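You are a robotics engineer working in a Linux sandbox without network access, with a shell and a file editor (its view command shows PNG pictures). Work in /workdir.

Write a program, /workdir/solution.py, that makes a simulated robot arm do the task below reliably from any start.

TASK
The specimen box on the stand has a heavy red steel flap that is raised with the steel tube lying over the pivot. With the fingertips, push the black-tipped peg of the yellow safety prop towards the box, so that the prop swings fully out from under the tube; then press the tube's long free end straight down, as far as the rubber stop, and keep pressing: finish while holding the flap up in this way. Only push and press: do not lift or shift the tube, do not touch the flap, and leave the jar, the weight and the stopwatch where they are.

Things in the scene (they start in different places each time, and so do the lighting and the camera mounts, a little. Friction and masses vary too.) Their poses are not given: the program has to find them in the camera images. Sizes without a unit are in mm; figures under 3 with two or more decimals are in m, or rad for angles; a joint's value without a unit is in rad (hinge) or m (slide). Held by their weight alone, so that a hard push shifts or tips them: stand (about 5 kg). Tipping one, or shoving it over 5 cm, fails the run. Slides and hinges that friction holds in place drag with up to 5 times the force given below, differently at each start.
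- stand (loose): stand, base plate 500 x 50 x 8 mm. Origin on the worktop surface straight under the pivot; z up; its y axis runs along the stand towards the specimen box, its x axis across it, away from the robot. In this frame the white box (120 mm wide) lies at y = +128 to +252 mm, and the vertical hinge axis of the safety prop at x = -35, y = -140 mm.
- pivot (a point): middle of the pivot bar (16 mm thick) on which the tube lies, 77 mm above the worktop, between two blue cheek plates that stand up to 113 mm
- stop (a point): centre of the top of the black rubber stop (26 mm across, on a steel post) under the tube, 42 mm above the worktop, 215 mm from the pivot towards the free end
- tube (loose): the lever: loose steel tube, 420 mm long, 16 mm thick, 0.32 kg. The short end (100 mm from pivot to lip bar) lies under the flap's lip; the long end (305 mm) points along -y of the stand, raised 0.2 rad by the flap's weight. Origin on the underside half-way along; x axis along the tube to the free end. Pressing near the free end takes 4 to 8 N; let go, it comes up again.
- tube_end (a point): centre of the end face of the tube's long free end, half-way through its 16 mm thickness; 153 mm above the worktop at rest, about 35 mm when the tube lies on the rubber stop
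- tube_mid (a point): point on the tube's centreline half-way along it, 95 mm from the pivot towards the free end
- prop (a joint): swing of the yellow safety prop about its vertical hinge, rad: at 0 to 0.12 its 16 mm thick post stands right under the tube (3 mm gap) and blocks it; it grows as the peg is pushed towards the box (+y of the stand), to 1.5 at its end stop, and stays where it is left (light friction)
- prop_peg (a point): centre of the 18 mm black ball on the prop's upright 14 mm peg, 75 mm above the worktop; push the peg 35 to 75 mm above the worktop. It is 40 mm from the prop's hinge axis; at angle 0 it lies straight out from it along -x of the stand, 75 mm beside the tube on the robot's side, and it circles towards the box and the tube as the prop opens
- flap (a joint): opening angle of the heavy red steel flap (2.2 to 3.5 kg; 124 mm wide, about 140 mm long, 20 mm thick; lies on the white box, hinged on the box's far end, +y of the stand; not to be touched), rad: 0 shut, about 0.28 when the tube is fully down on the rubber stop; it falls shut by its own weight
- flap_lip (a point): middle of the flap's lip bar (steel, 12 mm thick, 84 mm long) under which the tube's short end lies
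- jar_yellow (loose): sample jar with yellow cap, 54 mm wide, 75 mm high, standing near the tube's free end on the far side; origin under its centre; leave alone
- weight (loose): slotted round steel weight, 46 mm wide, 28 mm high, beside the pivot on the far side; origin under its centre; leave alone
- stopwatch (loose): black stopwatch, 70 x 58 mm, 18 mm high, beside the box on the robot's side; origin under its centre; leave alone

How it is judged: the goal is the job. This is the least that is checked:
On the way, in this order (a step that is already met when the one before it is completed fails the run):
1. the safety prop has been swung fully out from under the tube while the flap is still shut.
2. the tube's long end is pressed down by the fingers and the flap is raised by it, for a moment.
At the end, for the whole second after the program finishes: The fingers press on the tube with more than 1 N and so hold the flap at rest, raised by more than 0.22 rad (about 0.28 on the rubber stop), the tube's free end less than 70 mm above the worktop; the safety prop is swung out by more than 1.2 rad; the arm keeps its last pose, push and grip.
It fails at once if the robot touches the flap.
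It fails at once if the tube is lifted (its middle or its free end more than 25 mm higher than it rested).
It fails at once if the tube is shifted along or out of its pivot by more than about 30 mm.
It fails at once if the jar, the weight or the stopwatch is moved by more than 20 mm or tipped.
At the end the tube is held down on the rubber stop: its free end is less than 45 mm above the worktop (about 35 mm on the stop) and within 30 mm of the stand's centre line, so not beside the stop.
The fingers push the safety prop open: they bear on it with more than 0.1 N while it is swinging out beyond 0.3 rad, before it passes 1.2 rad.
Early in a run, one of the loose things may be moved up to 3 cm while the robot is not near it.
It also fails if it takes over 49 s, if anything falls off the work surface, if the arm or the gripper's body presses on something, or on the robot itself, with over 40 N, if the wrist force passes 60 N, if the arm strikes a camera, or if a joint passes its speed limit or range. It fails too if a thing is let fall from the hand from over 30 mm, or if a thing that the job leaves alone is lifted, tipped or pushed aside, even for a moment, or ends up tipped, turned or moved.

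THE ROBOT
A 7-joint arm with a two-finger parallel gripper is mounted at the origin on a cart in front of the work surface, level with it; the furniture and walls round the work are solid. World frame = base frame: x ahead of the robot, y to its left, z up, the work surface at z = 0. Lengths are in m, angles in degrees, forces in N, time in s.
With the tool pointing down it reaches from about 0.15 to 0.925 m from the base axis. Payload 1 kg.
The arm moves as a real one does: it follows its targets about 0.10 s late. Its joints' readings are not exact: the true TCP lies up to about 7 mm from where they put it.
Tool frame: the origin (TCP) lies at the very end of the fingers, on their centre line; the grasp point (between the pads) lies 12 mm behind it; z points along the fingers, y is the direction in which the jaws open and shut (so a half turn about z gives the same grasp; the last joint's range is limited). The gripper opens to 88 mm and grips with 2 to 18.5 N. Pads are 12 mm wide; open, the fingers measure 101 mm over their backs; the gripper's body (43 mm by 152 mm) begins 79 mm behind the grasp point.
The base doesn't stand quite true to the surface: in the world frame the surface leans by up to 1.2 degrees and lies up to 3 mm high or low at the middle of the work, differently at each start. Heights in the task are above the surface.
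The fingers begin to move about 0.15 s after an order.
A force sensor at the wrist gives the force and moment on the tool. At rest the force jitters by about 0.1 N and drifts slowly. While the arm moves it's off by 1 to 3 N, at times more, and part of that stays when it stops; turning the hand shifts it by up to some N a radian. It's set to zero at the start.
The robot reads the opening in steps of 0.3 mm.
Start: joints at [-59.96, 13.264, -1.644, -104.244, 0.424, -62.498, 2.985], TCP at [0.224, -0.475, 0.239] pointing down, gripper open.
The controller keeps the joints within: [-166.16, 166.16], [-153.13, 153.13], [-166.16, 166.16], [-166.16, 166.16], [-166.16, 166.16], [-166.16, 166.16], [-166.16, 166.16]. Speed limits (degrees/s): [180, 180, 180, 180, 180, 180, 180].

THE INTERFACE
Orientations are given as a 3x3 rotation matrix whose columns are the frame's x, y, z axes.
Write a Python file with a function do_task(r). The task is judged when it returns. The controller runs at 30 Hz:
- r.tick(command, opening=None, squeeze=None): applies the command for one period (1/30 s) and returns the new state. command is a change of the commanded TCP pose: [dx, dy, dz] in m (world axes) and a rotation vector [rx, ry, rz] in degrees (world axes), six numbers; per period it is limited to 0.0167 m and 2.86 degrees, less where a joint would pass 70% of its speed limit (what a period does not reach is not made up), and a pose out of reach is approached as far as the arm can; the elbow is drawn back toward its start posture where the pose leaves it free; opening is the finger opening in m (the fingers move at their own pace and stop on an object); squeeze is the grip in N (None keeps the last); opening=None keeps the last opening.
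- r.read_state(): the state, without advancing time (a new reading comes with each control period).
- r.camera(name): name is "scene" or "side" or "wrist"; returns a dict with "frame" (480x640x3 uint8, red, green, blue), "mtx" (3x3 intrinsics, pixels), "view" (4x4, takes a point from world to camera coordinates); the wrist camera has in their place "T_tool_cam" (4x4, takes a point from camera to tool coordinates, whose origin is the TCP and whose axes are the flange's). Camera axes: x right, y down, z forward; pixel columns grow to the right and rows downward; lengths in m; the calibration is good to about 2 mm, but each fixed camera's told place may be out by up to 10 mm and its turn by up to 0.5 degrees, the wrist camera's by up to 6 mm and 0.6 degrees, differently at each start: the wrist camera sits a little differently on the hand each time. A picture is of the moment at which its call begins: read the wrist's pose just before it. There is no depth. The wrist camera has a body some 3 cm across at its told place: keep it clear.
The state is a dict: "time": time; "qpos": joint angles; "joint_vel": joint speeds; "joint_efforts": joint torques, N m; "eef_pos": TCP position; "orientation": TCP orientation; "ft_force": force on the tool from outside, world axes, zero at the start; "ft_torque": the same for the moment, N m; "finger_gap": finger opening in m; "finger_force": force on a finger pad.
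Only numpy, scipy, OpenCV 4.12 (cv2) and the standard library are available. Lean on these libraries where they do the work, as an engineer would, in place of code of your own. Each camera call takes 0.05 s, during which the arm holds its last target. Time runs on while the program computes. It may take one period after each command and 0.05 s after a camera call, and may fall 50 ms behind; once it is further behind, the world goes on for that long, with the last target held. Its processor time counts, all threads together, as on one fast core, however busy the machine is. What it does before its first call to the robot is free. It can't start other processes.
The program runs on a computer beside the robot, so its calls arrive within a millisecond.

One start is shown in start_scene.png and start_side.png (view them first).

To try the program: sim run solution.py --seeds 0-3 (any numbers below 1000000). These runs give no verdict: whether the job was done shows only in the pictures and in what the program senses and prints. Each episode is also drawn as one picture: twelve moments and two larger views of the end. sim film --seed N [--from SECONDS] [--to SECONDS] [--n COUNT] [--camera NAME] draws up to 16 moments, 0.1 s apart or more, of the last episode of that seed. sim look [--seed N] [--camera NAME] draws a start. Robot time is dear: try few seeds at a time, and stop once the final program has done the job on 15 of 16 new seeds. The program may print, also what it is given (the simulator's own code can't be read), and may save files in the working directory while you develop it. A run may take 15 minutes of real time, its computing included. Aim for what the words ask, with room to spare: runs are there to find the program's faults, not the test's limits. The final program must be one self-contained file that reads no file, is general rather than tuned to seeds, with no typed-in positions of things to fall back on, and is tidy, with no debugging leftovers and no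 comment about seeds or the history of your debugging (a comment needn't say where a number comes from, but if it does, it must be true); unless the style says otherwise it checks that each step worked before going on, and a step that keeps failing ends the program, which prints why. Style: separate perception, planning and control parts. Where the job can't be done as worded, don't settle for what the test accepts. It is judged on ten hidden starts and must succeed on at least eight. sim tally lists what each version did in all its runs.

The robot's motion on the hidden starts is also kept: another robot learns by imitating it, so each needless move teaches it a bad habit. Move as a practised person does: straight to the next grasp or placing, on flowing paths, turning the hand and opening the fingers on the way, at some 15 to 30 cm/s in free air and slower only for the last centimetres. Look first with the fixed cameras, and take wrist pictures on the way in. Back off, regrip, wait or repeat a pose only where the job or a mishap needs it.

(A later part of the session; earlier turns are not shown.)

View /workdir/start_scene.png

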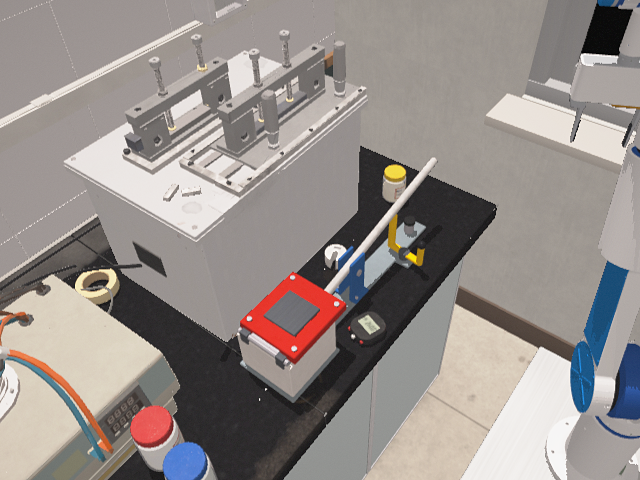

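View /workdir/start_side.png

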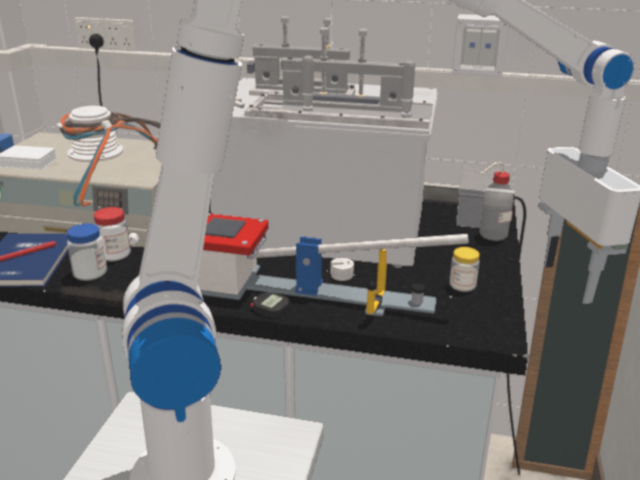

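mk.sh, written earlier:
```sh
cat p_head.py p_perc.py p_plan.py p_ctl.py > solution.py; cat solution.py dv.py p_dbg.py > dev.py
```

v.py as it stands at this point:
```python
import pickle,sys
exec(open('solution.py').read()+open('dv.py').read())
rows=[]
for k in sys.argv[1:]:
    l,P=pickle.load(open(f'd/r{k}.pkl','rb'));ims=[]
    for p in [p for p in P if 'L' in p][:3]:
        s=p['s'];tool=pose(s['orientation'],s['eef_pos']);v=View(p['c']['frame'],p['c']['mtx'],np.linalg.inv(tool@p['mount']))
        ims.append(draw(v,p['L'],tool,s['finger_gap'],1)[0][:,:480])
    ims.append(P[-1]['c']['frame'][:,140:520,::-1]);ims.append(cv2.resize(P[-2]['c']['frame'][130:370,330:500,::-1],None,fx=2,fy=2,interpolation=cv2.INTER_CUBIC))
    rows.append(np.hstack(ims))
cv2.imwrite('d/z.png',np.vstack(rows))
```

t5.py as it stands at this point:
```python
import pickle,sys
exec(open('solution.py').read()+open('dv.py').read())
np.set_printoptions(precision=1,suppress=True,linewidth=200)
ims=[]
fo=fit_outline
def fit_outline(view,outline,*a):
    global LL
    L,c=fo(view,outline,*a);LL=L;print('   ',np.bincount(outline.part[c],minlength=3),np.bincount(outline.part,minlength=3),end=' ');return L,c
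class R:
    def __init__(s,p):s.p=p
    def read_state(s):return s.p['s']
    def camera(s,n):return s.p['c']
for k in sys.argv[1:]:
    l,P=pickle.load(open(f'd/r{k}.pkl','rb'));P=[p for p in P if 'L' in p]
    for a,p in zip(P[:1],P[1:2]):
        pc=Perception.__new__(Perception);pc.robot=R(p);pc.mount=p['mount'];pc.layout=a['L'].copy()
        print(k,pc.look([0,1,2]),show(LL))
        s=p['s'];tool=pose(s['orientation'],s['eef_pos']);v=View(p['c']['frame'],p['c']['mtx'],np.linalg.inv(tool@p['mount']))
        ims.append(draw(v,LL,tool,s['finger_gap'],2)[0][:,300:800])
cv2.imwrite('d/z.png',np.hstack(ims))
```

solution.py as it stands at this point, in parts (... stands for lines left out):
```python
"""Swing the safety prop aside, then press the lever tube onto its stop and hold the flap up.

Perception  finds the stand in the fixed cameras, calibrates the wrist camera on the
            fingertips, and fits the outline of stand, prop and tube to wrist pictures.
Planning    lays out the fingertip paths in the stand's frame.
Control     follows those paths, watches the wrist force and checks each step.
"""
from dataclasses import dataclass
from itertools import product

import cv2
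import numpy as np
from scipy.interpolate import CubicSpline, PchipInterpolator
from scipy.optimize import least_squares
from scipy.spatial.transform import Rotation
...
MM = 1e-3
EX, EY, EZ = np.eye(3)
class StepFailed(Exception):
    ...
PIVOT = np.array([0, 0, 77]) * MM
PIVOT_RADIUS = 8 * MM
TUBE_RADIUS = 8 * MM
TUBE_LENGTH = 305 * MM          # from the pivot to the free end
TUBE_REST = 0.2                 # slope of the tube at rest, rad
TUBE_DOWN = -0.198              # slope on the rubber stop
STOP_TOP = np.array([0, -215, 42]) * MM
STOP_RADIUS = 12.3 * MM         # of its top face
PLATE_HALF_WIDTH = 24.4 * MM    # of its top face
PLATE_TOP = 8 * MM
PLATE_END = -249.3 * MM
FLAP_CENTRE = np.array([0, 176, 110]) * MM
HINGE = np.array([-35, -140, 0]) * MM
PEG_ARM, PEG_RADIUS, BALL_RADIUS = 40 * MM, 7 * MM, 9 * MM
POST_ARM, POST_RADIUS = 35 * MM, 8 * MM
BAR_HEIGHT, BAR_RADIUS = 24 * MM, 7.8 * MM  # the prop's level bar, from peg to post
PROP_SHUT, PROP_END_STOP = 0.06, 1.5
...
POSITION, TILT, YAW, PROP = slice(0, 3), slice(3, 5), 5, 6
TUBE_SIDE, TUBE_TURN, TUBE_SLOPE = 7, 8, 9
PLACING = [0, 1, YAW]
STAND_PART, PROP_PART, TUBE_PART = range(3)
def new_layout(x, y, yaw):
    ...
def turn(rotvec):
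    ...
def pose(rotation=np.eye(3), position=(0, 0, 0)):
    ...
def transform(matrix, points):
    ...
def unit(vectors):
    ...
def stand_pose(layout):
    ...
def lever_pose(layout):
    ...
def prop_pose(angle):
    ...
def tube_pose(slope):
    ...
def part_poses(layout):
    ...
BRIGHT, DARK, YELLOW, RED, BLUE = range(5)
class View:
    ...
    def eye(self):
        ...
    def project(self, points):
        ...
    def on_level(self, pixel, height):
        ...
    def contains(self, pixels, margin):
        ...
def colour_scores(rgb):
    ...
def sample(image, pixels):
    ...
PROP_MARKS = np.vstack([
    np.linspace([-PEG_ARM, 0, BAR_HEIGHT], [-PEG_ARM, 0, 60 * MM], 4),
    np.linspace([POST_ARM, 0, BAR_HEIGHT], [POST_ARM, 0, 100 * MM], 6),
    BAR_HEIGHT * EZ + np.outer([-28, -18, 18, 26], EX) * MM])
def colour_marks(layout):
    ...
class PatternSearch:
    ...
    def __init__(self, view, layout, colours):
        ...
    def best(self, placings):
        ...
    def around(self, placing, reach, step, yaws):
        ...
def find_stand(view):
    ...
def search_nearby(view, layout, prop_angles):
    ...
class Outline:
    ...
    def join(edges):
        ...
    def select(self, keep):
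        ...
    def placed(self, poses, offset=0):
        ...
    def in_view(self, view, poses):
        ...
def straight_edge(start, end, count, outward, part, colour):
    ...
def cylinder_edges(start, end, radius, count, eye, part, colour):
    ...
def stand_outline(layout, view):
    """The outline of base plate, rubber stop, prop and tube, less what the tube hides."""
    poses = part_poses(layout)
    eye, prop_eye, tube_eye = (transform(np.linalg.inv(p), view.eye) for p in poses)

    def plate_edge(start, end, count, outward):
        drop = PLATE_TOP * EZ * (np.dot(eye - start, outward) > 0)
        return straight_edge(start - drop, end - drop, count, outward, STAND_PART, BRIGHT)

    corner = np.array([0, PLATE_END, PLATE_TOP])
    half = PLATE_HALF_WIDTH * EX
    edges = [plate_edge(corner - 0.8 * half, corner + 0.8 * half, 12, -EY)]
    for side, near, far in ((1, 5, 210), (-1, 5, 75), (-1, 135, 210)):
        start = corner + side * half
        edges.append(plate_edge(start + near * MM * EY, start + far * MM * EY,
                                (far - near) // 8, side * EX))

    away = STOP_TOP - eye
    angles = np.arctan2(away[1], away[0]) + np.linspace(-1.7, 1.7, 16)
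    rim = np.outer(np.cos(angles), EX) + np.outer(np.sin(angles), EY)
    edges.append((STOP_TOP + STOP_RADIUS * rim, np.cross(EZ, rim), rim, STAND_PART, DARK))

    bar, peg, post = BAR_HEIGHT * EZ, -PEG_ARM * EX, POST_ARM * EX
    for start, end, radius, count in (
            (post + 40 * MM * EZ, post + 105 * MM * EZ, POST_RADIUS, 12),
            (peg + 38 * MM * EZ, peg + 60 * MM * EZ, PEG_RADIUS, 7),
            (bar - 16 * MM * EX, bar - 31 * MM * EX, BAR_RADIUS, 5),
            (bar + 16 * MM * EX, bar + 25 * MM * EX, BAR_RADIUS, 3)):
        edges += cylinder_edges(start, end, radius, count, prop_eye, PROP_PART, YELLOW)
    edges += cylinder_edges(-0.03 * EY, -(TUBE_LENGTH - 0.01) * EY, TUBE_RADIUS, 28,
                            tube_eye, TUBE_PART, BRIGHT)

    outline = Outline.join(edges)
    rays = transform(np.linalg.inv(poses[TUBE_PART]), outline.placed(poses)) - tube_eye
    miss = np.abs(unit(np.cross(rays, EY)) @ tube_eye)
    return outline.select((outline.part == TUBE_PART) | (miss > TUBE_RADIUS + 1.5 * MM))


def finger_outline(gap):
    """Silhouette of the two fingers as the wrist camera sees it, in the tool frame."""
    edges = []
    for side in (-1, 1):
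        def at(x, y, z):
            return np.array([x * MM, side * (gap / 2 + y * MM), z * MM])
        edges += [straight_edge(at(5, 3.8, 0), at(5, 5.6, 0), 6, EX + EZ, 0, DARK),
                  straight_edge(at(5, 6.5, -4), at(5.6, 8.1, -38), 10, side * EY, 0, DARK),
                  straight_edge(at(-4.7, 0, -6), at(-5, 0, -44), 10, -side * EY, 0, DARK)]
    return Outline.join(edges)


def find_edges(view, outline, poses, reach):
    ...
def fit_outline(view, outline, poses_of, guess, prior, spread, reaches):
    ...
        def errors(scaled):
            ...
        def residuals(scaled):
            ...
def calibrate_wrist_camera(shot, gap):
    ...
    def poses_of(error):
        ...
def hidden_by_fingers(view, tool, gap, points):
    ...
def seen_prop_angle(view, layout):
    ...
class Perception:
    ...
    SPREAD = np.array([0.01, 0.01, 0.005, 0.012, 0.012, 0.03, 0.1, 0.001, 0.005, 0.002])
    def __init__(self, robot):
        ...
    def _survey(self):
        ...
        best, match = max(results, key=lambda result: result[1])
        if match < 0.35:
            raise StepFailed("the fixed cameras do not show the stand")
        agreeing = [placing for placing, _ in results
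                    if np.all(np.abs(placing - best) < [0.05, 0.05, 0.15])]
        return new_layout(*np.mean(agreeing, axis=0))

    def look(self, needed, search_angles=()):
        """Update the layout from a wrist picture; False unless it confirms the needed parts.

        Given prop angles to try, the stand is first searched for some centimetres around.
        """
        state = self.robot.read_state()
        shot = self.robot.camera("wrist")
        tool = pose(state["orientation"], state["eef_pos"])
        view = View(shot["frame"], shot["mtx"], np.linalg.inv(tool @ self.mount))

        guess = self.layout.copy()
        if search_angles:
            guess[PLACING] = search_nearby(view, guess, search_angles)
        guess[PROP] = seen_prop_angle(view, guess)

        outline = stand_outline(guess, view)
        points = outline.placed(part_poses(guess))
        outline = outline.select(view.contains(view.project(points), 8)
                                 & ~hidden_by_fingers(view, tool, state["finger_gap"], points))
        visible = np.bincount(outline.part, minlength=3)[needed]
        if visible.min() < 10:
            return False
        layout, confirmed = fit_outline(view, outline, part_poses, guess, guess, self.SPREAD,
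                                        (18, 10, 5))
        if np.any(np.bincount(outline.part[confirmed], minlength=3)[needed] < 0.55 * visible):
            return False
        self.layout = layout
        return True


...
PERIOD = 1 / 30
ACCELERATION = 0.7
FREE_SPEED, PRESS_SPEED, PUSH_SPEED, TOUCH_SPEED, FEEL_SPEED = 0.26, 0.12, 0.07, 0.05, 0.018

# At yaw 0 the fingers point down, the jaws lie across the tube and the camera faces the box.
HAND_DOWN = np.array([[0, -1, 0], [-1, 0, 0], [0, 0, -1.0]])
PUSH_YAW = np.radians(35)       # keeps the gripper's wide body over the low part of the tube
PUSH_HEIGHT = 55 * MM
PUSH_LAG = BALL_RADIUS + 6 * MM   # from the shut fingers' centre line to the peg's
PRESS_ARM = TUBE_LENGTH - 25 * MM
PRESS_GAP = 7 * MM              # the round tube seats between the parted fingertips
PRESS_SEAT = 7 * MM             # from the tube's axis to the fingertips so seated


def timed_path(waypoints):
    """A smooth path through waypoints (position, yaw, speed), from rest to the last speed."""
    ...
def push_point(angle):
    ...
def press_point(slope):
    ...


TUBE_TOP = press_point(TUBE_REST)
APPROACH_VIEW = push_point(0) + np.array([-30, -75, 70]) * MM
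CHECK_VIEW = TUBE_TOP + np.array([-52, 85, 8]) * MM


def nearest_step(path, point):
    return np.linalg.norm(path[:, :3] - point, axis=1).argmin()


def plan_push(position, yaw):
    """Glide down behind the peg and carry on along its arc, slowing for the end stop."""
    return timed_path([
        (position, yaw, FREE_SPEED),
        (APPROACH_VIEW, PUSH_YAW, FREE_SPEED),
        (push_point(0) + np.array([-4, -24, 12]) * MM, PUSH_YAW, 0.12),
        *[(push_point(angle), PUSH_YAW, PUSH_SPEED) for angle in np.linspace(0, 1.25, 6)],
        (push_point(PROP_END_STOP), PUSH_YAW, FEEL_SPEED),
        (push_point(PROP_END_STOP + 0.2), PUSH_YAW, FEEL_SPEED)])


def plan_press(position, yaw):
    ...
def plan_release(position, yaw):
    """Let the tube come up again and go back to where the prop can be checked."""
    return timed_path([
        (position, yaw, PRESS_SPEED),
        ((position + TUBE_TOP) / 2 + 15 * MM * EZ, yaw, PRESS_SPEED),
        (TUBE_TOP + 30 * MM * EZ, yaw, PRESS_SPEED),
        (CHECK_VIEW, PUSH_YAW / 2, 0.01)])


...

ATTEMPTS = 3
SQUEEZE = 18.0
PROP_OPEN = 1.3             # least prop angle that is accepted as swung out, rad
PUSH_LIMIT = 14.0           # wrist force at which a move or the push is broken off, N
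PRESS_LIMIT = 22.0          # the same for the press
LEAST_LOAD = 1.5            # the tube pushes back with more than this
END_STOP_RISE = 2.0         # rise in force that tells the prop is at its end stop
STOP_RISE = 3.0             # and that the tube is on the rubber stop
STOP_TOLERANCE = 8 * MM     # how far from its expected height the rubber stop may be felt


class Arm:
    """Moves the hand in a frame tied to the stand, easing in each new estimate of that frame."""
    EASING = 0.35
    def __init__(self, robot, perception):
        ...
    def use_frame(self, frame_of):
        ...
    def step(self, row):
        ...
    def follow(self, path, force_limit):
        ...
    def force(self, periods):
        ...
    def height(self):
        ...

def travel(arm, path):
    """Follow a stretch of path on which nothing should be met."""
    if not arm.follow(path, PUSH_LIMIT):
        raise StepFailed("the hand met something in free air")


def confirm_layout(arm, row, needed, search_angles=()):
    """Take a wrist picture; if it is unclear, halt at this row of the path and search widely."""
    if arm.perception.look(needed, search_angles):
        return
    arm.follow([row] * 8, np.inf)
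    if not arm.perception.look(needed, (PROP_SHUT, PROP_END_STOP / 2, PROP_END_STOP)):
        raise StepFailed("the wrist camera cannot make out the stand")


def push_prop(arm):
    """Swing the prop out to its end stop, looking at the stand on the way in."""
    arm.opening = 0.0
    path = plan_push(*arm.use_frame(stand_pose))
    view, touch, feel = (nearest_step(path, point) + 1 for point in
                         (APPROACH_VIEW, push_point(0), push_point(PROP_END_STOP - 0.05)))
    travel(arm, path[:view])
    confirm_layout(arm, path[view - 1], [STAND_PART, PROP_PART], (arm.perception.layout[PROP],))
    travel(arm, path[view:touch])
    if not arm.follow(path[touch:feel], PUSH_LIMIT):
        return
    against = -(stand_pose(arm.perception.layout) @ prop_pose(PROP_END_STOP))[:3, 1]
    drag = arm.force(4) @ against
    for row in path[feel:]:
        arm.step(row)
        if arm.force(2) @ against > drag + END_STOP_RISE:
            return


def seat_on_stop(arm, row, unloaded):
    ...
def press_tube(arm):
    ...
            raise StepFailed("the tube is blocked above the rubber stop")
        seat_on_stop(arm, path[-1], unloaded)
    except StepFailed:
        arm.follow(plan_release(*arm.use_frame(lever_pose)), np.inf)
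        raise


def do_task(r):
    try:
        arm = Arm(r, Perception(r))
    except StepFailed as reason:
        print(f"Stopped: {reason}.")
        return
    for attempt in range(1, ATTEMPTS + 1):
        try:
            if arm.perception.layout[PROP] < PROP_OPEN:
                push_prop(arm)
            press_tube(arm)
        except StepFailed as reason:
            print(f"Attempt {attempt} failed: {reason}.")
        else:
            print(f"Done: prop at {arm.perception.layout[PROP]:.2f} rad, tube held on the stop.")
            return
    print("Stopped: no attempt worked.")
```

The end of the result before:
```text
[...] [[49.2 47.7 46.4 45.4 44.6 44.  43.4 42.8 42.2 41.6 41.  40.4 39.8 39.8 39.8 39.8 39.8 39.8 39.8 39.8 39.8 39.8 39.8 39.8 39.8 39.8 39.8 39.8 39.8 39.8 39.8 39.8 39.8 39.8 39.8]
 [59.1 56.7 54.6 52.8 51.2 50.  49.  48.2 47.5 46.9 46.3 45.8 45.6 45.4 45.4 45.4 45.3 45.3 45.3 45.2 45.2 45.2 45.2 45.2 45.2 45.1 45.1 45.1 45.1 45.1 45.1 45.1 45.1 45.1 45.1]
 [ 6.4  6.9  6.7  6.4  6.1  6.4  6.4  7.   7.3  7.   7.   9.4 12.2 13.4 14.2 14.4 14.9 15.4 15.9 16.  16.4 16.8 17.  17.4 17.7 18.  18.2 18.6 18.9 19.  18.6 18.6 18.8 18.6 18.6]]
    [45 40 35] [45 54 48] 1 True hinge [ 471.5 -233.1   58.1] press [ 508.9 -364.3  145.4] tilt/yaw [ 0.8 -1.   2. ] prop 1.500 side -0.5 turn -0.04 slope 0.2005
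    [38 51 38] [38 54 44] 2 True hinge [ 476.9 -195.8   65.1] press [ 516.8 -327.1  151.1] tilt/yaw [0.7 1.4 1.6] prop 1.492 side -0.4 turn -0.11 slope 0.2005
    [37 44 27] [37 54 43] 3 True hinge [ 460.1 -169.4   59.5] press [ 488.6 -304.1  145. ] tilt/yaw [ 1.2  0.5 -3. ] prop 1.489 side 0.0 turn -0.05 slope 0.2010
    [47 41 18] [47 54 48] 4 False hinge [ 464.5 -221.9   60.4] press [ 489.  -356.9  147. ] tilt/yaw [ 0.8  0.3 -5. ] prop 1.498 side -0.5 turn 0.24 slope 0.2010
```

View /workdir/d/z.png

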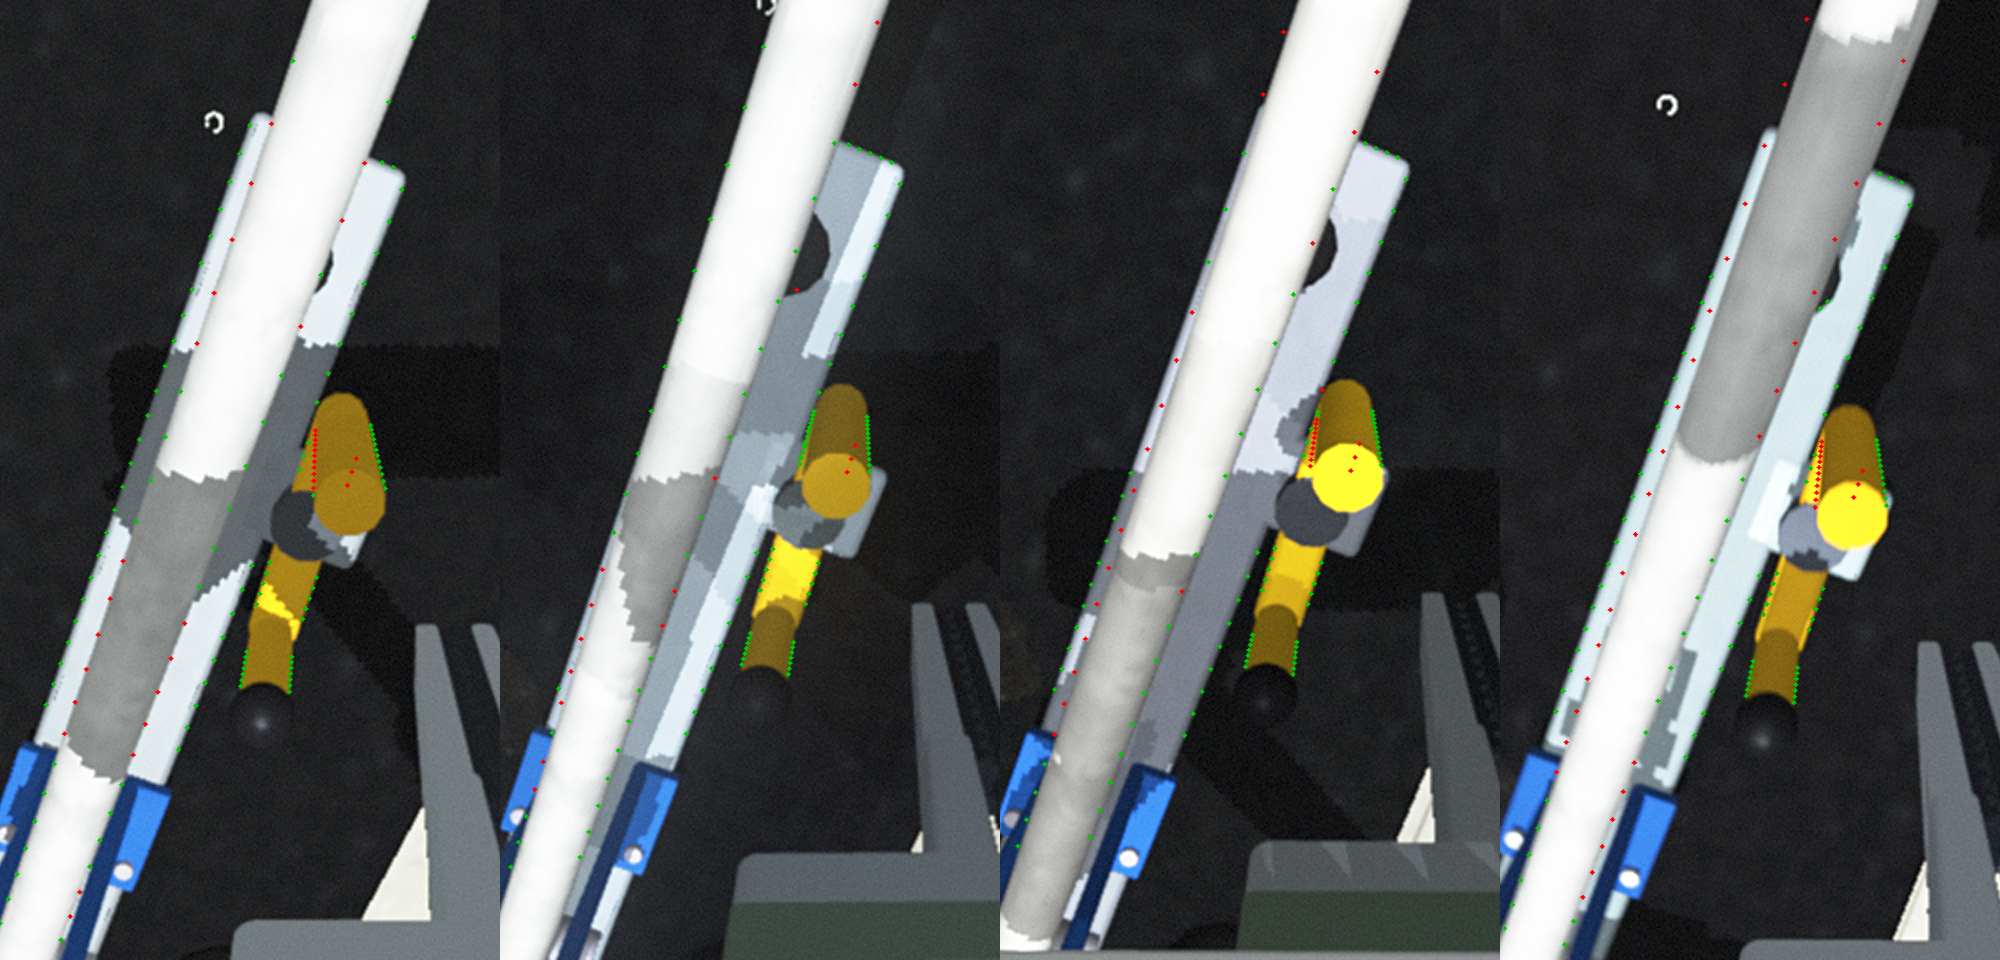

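```bash
cd /workdir; sim film --seed 4 --from 3.3 --to 4.1 --n 9 --camera wrist; python3 - <<'E'
import pickle,numpy as np,cv2
l,P=pickle.load(open('d/r2.pkl','rb'))
o=[]
for i,j,sl in((0,-3,np.s_[150:400,210:460]),(1,-2,np.s_[130:380,210:460])):
    a,b=P[i]['c']['frame'][sl],P[j]['c']['frame'][sl]
    g=lambda x:cv2.cvtColor(x,cv2.COLOR_RGB2GRAY)
    o.append(cv2.resize(np.dstack([g(a),g(a),g(b)]),None,fx=4,fy=4,interpolation=cv2.INTER_CUBIC))
cv2.imwrite('d/z.png',np.hstack(o))
np.set_printoptions(precision=2,suppress=True,linewidth=200)
print(l[(l[:,0]>3.5)&(l[:,0]<3.9)])
E
ls -t pics|head -2
```

View /workdir/d/z.png

```text
picture: /workdir/pics/part_0_4.png
[[   3.53  -48.13  -99.44   55.    -50.46 -100.56   55.18   -1.7    -1.3     0.67    0.6   455.62 -154.99   58.72   -0.26    0.36   -0.03]
 [   3.57  -47.57  -99.26   55.    -50.14 -100.46   55.12   -1.68   -1.61    0.92    0.6   455.94 -154.89   58.66   -0.27    0.41   -0.  ]
 [   3.6   -47.    -99.08   55.    -49.79 -100.35   55.06   -2.01   -1.32    0.75    0.6   456.29 -154.78   58.59   -0.3     0.45   -0.03]
 [   3.63  -46.43  -98.91   55.    -49.42 -100.23   55.     -2.59   -1.47    0.55    0.6   456.65 -154.65   58.53   -0.29    0.53   -0.01]
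 [   3.67  -45.86  -98.74   55.    -49.14 -100.13   54.94   -3.75   -1.85    0.82    0.6   456.94 -154.54   58.47   -0.33    0.69   -0.01]
 [   3.7   -46.64  -98.74   55.56  -50.15  -99.78   54.86   -7.03   -1.04    5.      0.6   456.49 -154.36   58.4    -0.21    1.22   -0.01]
 [   3.73  -46.97  -98.98   56.44  -50.28  -99.64   54.83   -5.96   -1.08    3.81    0.6   456.36 -154.22   58.36   -0.18    1.07    0.02]
 [   3.77  -47.63  -99.45   58.18  -50.1   -99.51   54.89   -4.44   -0.99    0.29    0.6   456.54 -154.09   58.42   -0.21    0.82   -0.02]
 [   3.8   -48.54 -100.12   60.63  -50.09  -99.33   54.99   -3.35   -1.21   -2.45    0.6   456.54 -153.91   58.52   -0.21    0.61   -0.01]
 [   3.83  -49.72 -101.     63.79  -50.51  -98.94   55.43   -2.93    0.21   -3.41    0.6   456.12 -153.53   58.97    0.06    0.56   -0.  ]
 [   3.87  -51.13 -102.11   67.65  -50.97  -98.68   56.73   -2.56    0.75   -3.3     0.6   455.67 -153.28   60.28    0.08    0.47   -0.  ]]
part_0_4.png
film_14_5.png
```

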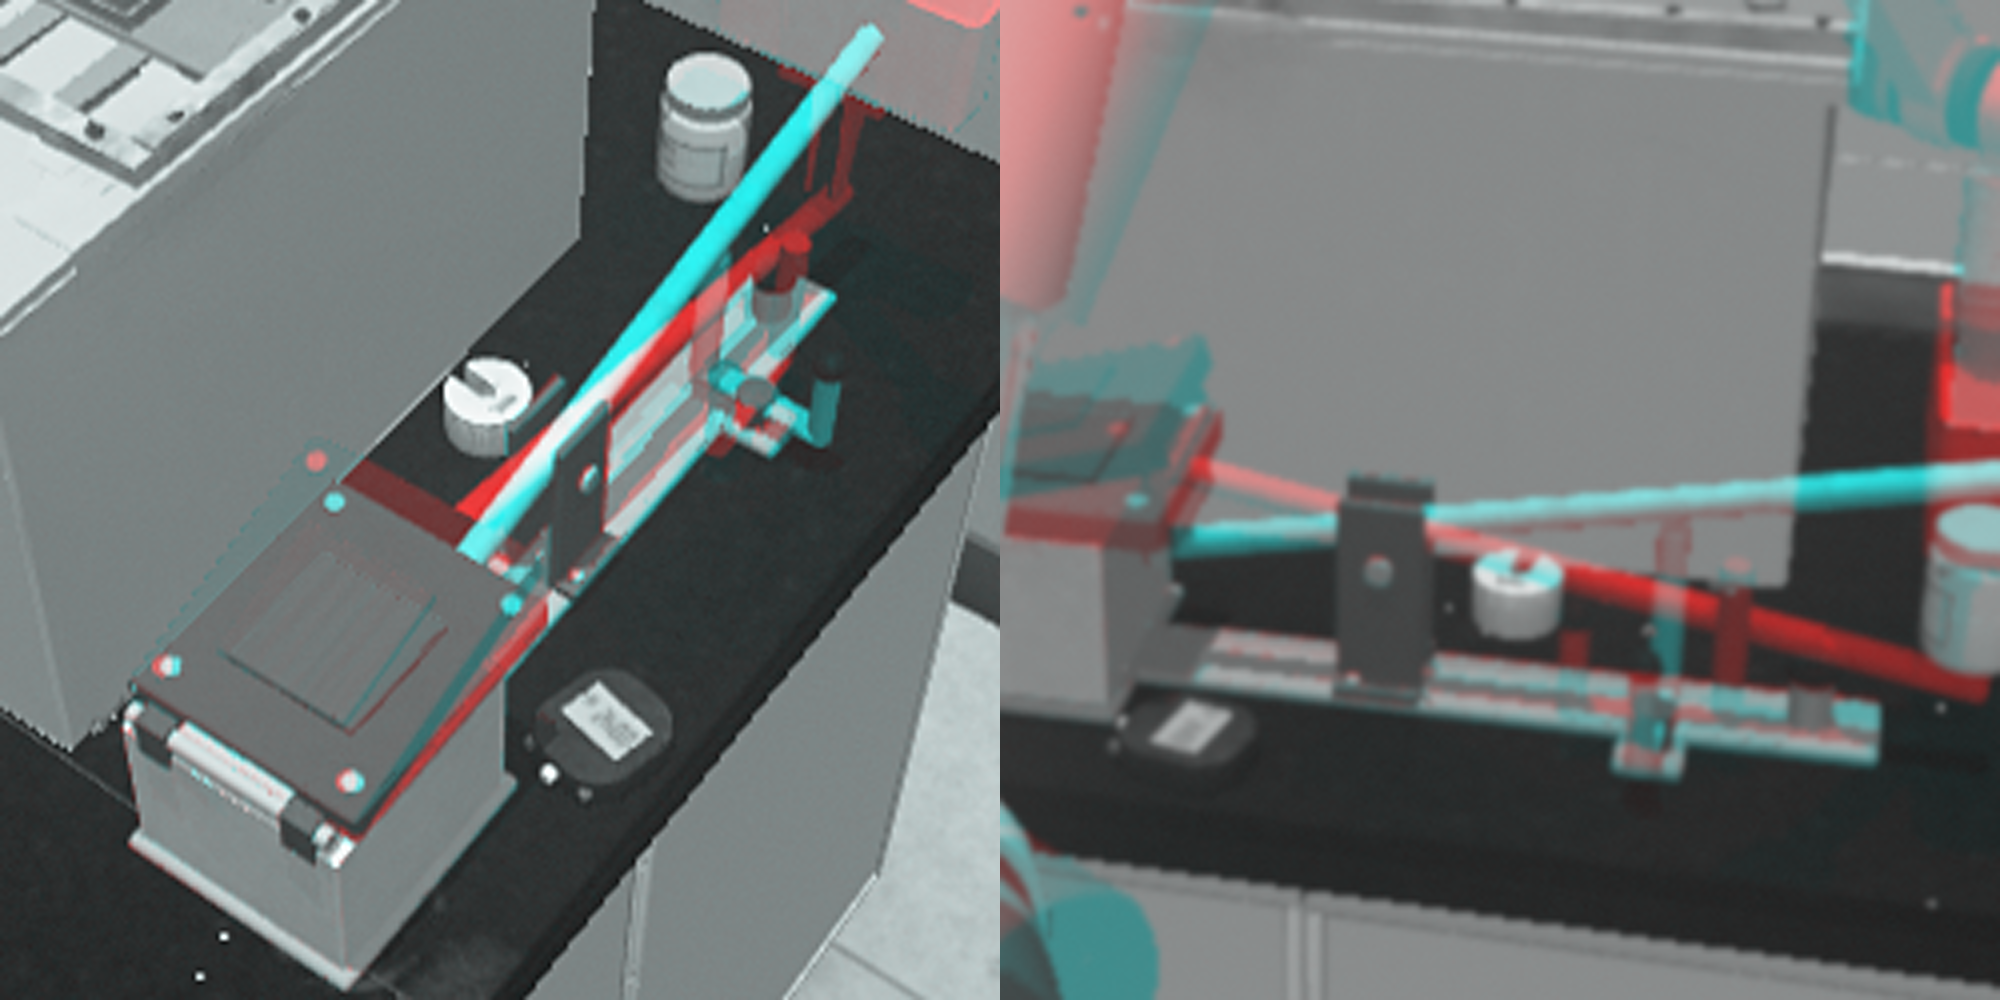

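```bash
cd /workdir; sim film --seed 4 --from 0 --to 4.5 --n 16 --camera scene; ls -t pics|head -1; python3 - <<'E'
import cv2,glob,os,numpy as np
f=max(glob.glob('pics/*'),key=os.path.getmtime);a=cv2.imread(f);print(a.shape)
H,W=a.shape[0]//4,a.shape[1]//4
T=[a[i*H:(i+1)*H,j*W:(j+1)*W] for i in range(4) for j in range(4)]
c=lambda t:t[int(H*.45):int(H*.85),int(W*.33):int(W*.65)]
o=[cv2.resize(cv2.convertScaleAbs(cv2.absdiff(c(t),c(T[0])),alpha=3),(400,380)) for t in T]
cv2.imwrite('d/z.png',np.vstack([np.hstack(o[i:i+4]) for i in range(0,16,4)]))
E
```

View /workdir/d/z.png

```text
picture: /workdir/pics/part_1_4.png
part_1_4.png
(900, 1200, 3)
```

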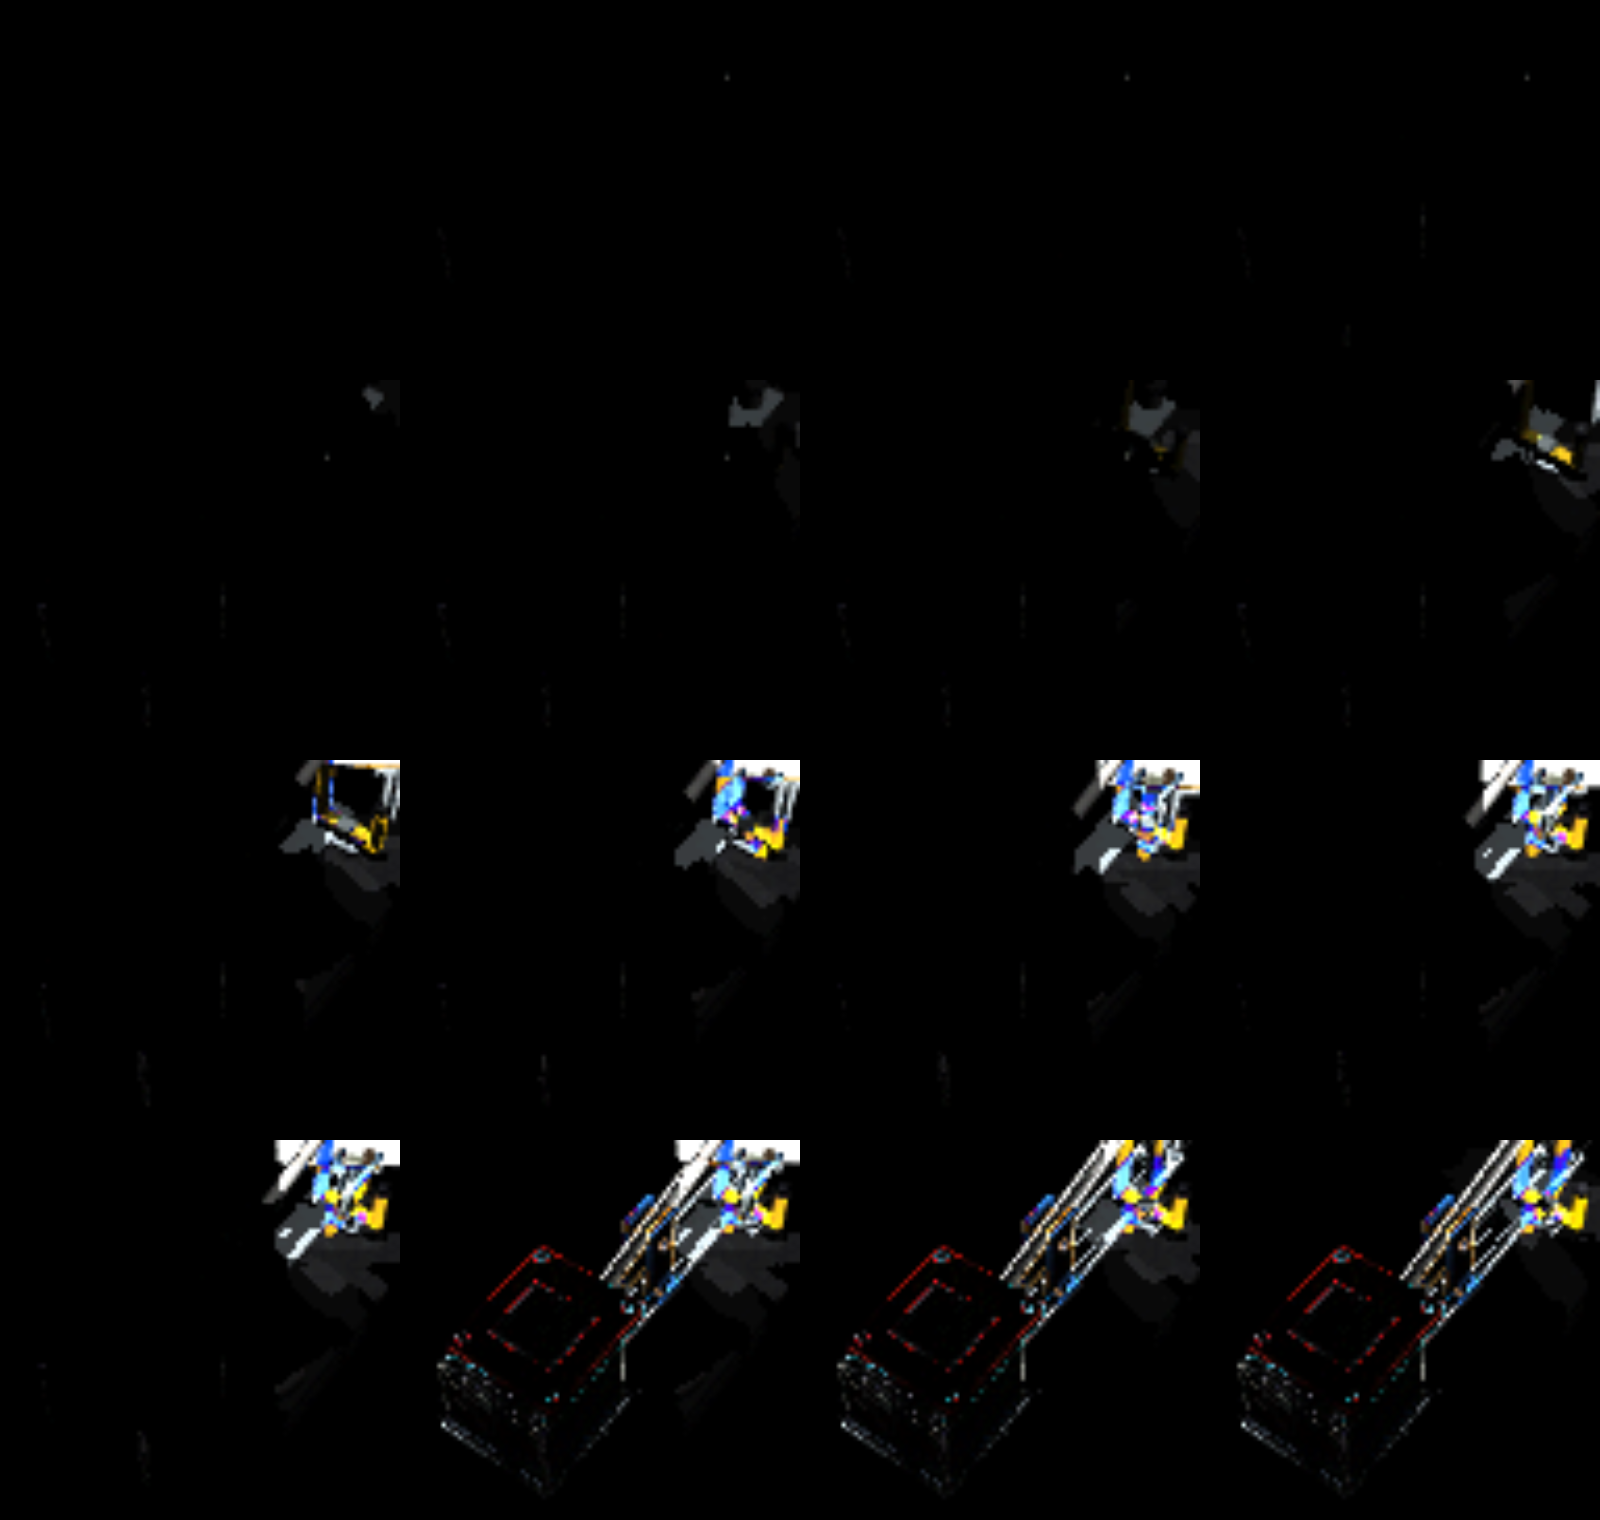

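```bash
cd /workdir; python3 - <<'E'
def rep(s,a,b):
    assert s.count(a)==1,a
    return s.replace(a,b)
s=open('p_perc.py').read()
s=rep(s,'''    """The outline of base plate, rubber stop, prop and tube, less what the tube hides."""
''','''    """The outline of base plate, rubber stop, prop and tube, as far as it shows clearly."""
''')
a=s.index("    outline = Outline.join(edges)\n    rays");b=s.index("def finger_outline")
s=s[:a]+'''    # The tube hides what lies under it, and has no clear edge against the bright plate.
    outline = Outline.join(edges)
    points = outline.placed(poses)
    rays = transform(np.linalg.inv(poses[TUBE_PART]), points) - tube_eye
    past_tube = np.abs(unit(np.cross(rays, EY)) @ tube_eye) > TUBE_RADIUS + 1.5 * MM
    rays = transform(np.linalg.inv(poses[STAND_PART]), points) - eye
    behind = eye - rays * eye[2] / rays[:, 2:]
    past_plate = ((np.abs(behind[:, 0]) > PLATE_HALF_WIDTH + 6 * MM)
                  | (behind[:, 1] < PLATE_END - 6 * MM))
    return outline.select(np.where(outline.part == TUBE_PART, past_plate, past_tube))


'''+s[b:]
s=rep(s,'''cylinder_edges(-0.03 * EY, -(TUBE_LENGTH - 0.01) * EY, TUBE_RADIUS, 28,''','''cylinder_edges(-0.03 * EY, -(TUBE_LENGTH - 0.01) * EY, TUBE_RADIUS, 40,''')
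s=rep(s,"def look(self, needed, search_angles=()):","def look(self, search_angles=()):")
s=rep(s,"False unless it confirms the needed parts.","False unless stand and prop are confirmed.")
s=rep(s,"        visible = np.bincount","        needed = [STAND_PART, PROP_PART]\n        visible = np.bincount")
open('p_perc.py','w').write(s)

s=open('p_plan.py').read()
s=rep(s,"PUSH_LAG = BALL_RADIUS + 6 * MM   # from the shut fingers' centre line to the peg's\n","PUSH_LAG = BALL_RADIUS + 5 * MM     # from the shut fingers' centre line to the peg's\nPUSH_ANGLE = PROP_END_STOP - 0.04   # pushing into the end stop would shift the stand\n")
s=rep(s,", slowing for the end stop.",".")
s=rep(s,"""        (push_point(PROP_END_STOP), PUSH_YAW, FEEL_SPEED),
        (push_point(PROP_END_STOP + 0.2), PUSH_YAW, FEEL_SPEED)])""","""        (push_point(PUSH_ANGLE), PUSH_YAW, 0)])""")
s=rep(s,"np.linspace(0, 1.25, 6)","np.linspace(0, 1.1, 5)")
s=rep(s,"PUSH_YAW / 2, 0.01)","PUSH_YAW / 2, 0)")
open('p_plan.py','w').write(s)

s=open('p_ctl.py').read()
a=s.index("END_STOP_RISE");b=s.index("class Arm")
s=s[:a]+'''STOP_FORCE = 6.0            # pressed on the rubber stop over and above the flap's load, N
FORCE_GAIN = 0.1 * MM       # descent per period for each newton that is lacking
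STOP_TOLERANCE = 9 * MM     # how far from its expected height the rubber stop may be felt


'''+s[b:]
a=s.index("def confirm_layout");b=s.index("def do_task")
s=s[:a]+'''def confirm_layout(arm, row, search_angles=()):
    """Take a wrist picture; if it is unclear, halt at this row of the path and search widely."""
    if arm.perception.look(search_angles):
        return
    arm.follow([row] * 8, np.inf)
    if not arm.perception.look((PROP_SHUT, PROP_END_STOP / 2, PROP_END_STOP)):
        raise StepFailed("the wrist camera cannot make out the stand")


def push_prop(arm):
    """Swing the prop out, looking at the stand on the way in."""
    arm.opening = 0.0
    path = plan_push(*arm.use_frame(stand_pose))
    view, touch = (steps_to(path, point) for point in (APPROACH_VIEW, push_point(0)))
    travel(arm, path[:view])
    confirm_layout(arm, path[view - 1], (arm.perception.layout[PROP],))
    travel(arm, path[view:touch])
    arm.follow(path[touch:], PUSH_LIMIT)


def seat_on_stop(arm, path, hold_force):
    """Follow the last of the press until the rubber stop is felt, and settle on it."""
    for row in path:
        arm.step(row)
        if arm.force(2)[2] > hold_force:
            break
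    row = row.copy()
    stop_height = press_point(TUBE_DOWN)[2]
    heights = deque(maxlen=10)
    for _ in range(round(3 / PERIOD)):
        lacking = hold_force - arm.force(2)[2]
        row[2] -= FORCE_GAIN * np.clip(lacking, -STOP_FORCE, STOP_FORCE)
        arm.step(row)
        heights.append(arm.height())
        if heights[-1] < stop_height - STOP_TOLERANCE:
            raise StepFailed("the tube did not meet the rubber stop")
        if len(heights) == heights.maxlen and np.ptp(heights) < 0.5 * MM and abs(lacking) < 2.5:
            if heights[-1] > stop_height + STOP_TOLERANCE:
                raise StepFailed("the tube sticks above the rubber stop")
            return
    raise StepFailed("the press did not settle")


def press_tube(arm):
    """Check the prop on the way to the tube, then press the tube down and keep it there."""
    path = plan_press(*arm.use_frame(lever_pose))
    view, above, low = (steps_to(path, point) for point in
                        (CHECK_VIEW, TUBE_TOP + 3 * MM * EZ, press_point(TUBE_DOWN + 0.04)))
    arm.follow(path[:view], np.inf)
    confirm_layout(arm, path[view - 1])
    if arm.perception.layout[PROP] < PROP_OPEN:
        raise StepFailed(f"the prop has swung only {arm.perception.layout[PROP]:.2f} rad")
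    arm.opening = PRESS_GAP
    travel(arm, path[view:above])
    unloaded = arm.force(8)[2]
    try:
        if not arm.follow(path[above:low], PRESS_LIMIT):
            raise StepFailed("the tube is blocked above the rubber stop")
        flap_load = arm.force(12)[2]
        if flap_load - unloaded < LEAST_LOAD:
            raise StepFailed("the fingers are not on the tube")
        seat_on_stop(arm, path[low:], flap_load + STOP_FORCE)
    except StepFailed:
        arm.follow(plan_release(*arm.use_frame(lever_pose)), np.inf)
        raise


'''+s[b:]
open('p_ctl.py','w').write(s)
s=open('p_plan.py').read()
s=rep(s,'''def nearest_step(path, point):
    return np.linalg.norm(path[:, :3] - point, axis=1).argmin()''','''def steps_to(path, point):
    """The number of rows of a path up to its nearest approach to a point."""
    return np.linalg.norm(path[:, :3] - point, axis=1).argmin() + 1''')
open('p_plan.py','w').write(s)
s=open('p_head.py').read()
s=rep(s,"from dataclasses","from collections import deque\nfrom dataclasses")
open('p_head.py','w').write(s)
E
sh mk.sh; sed -i 's/look(\[0,1,2\])/look()/' t5.py; python3 t5.py 1 2 3 4
cat > t6.py <<'E'
# capture range of the approach look, offline, from wrong guesses
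import pickle,sys
exec(open('solution.py').read()+open('dv.py').read())
np.set_printoptions(precision=1,suppress=True,linewidth=200)
class R:
    def __init__(s,p):s.p=p
    def read_state(s):return s.p['s']
    def camera(s,n):return s.p['c']
rng=np.random.default_rng(0)
key=lambda L:np.r_[transform(stand_pose(L),HINGE+.06*EZ),transform(part_poses(L)[2],-.28*EY)]*1e3
for k in sys.argv[1:]:
    l,P=pickle.load(open(f'd/r{k}.pkl','rb'));P=[p for p in P if 'L' in p and p['ok']]
    for j,p in enumerate(P[:2]):
        E=[];bad=0;pr=[]
        for i in range(25):
            pc=Perception.__new__(Perception);pc.robot=R(p);pc.mount=p['mount']
            if j==0:
                pc.layout=new_layout(*(p['L'][PLACING]+rng.uniform(-1,1,3)*[.045,.045,.07]));ok=pc.look((.06,))
            else:
                pc.layout=P[0]['L'].copy();pc.layout[PLACING]+=rng.uniform(-1,1,3)*[.003,.003,.005]*(1 if i<15 else 10);ok=pc.look()
                if not ok: bad+=100*(i<15);ok=pc.look((.06,.75,1.5))
            if ok:E.append(key(pc.layout)-key(p['L']));pr.append(pc.layout[PROP])
            else:bad+=1
        print(k,j,'rejected',bad,'max err',np.abs(E).max(0),'prop %.2f %.2f'%(min(pr),max(pr)))
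E
python3 t6.py 0 1 2 3 4
```

```text
    [45 40  4] [45 54  5] 1 True hinge [ 471.5 -233.1   58.1] press [ 509.  -364.   145.9] tilt/yaw [ 0.6 -1.   2. ] prop 1.500 side -0.5 turn 0.00 slope 0.2007
    [38 51  4] [38 54  5] 2 True hinge [ 476.8 -195.5   66.4] press [ 516.3 -326.2  153.1] tilt/yaw [0.4 1.3 1.6] prop 1.494 side -0.6 turn -0.13 slope 0.2008
    [37 44  3] [37 54  3] 3 True hinge [ 460.1 -169.4   59.3] press [ 487.6 -304.1  144.7] tilt/yaw [ 1.3  0.5 -3. ] prop 1.489 side -0.4 turn -0.15 slope 0.2009
    [47 41  5] [47 54  7] 4 True hinge [ 464.5 -221.8   60.5] press [ 487.5 -356.6  147.3] tilt/yaw [ 0.7  0.3 -5. ] prop 1.498 side -0.3 turn -0.09 slope 0.2011
0 0 rejected 0 max err [0.  0.  0.2 0.2 0.2 0.5] prop 0.10 0.11
0 1 rejected 0 max err [0.1 0.3 6.  0.4 0.8 6.5] prop 1.33 1.34
1 0 rejected 0 max err [0.  0.  0.3 0.5 0.1 0.6] prop -0.00 -0.00
1 1 rejected 0 max err [0.4 0.6 0.2 0.1 1.2 1.2] prop 1.50 1.50
2 0 rejected 0 max err [0.  0.1 0.3 0.2 0.2 0.6] prop 0.07 0.07
2 1 rejected 0 max err [0.4 1.2 2.9 0.7 2.8 5.5] prop 1.49 1.50
3 0 rejected 0 max err [0.  0.  0.1 0.2 0.2 0.4] prop 0.03 0.04
3 1 rejected 0 max err [0.1 0.5 0.4 0.9 0.6 1. ] prop 1.49 1.49
4 0 rejected 0 max err [0.  0.1 0.2 0.3 0.3 0.4] prop 0.04 0.04
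4 1 rejected 0 max err [0.4 2.  0.9 0.2 1.8 1.3] prop 1.49 1.50
```

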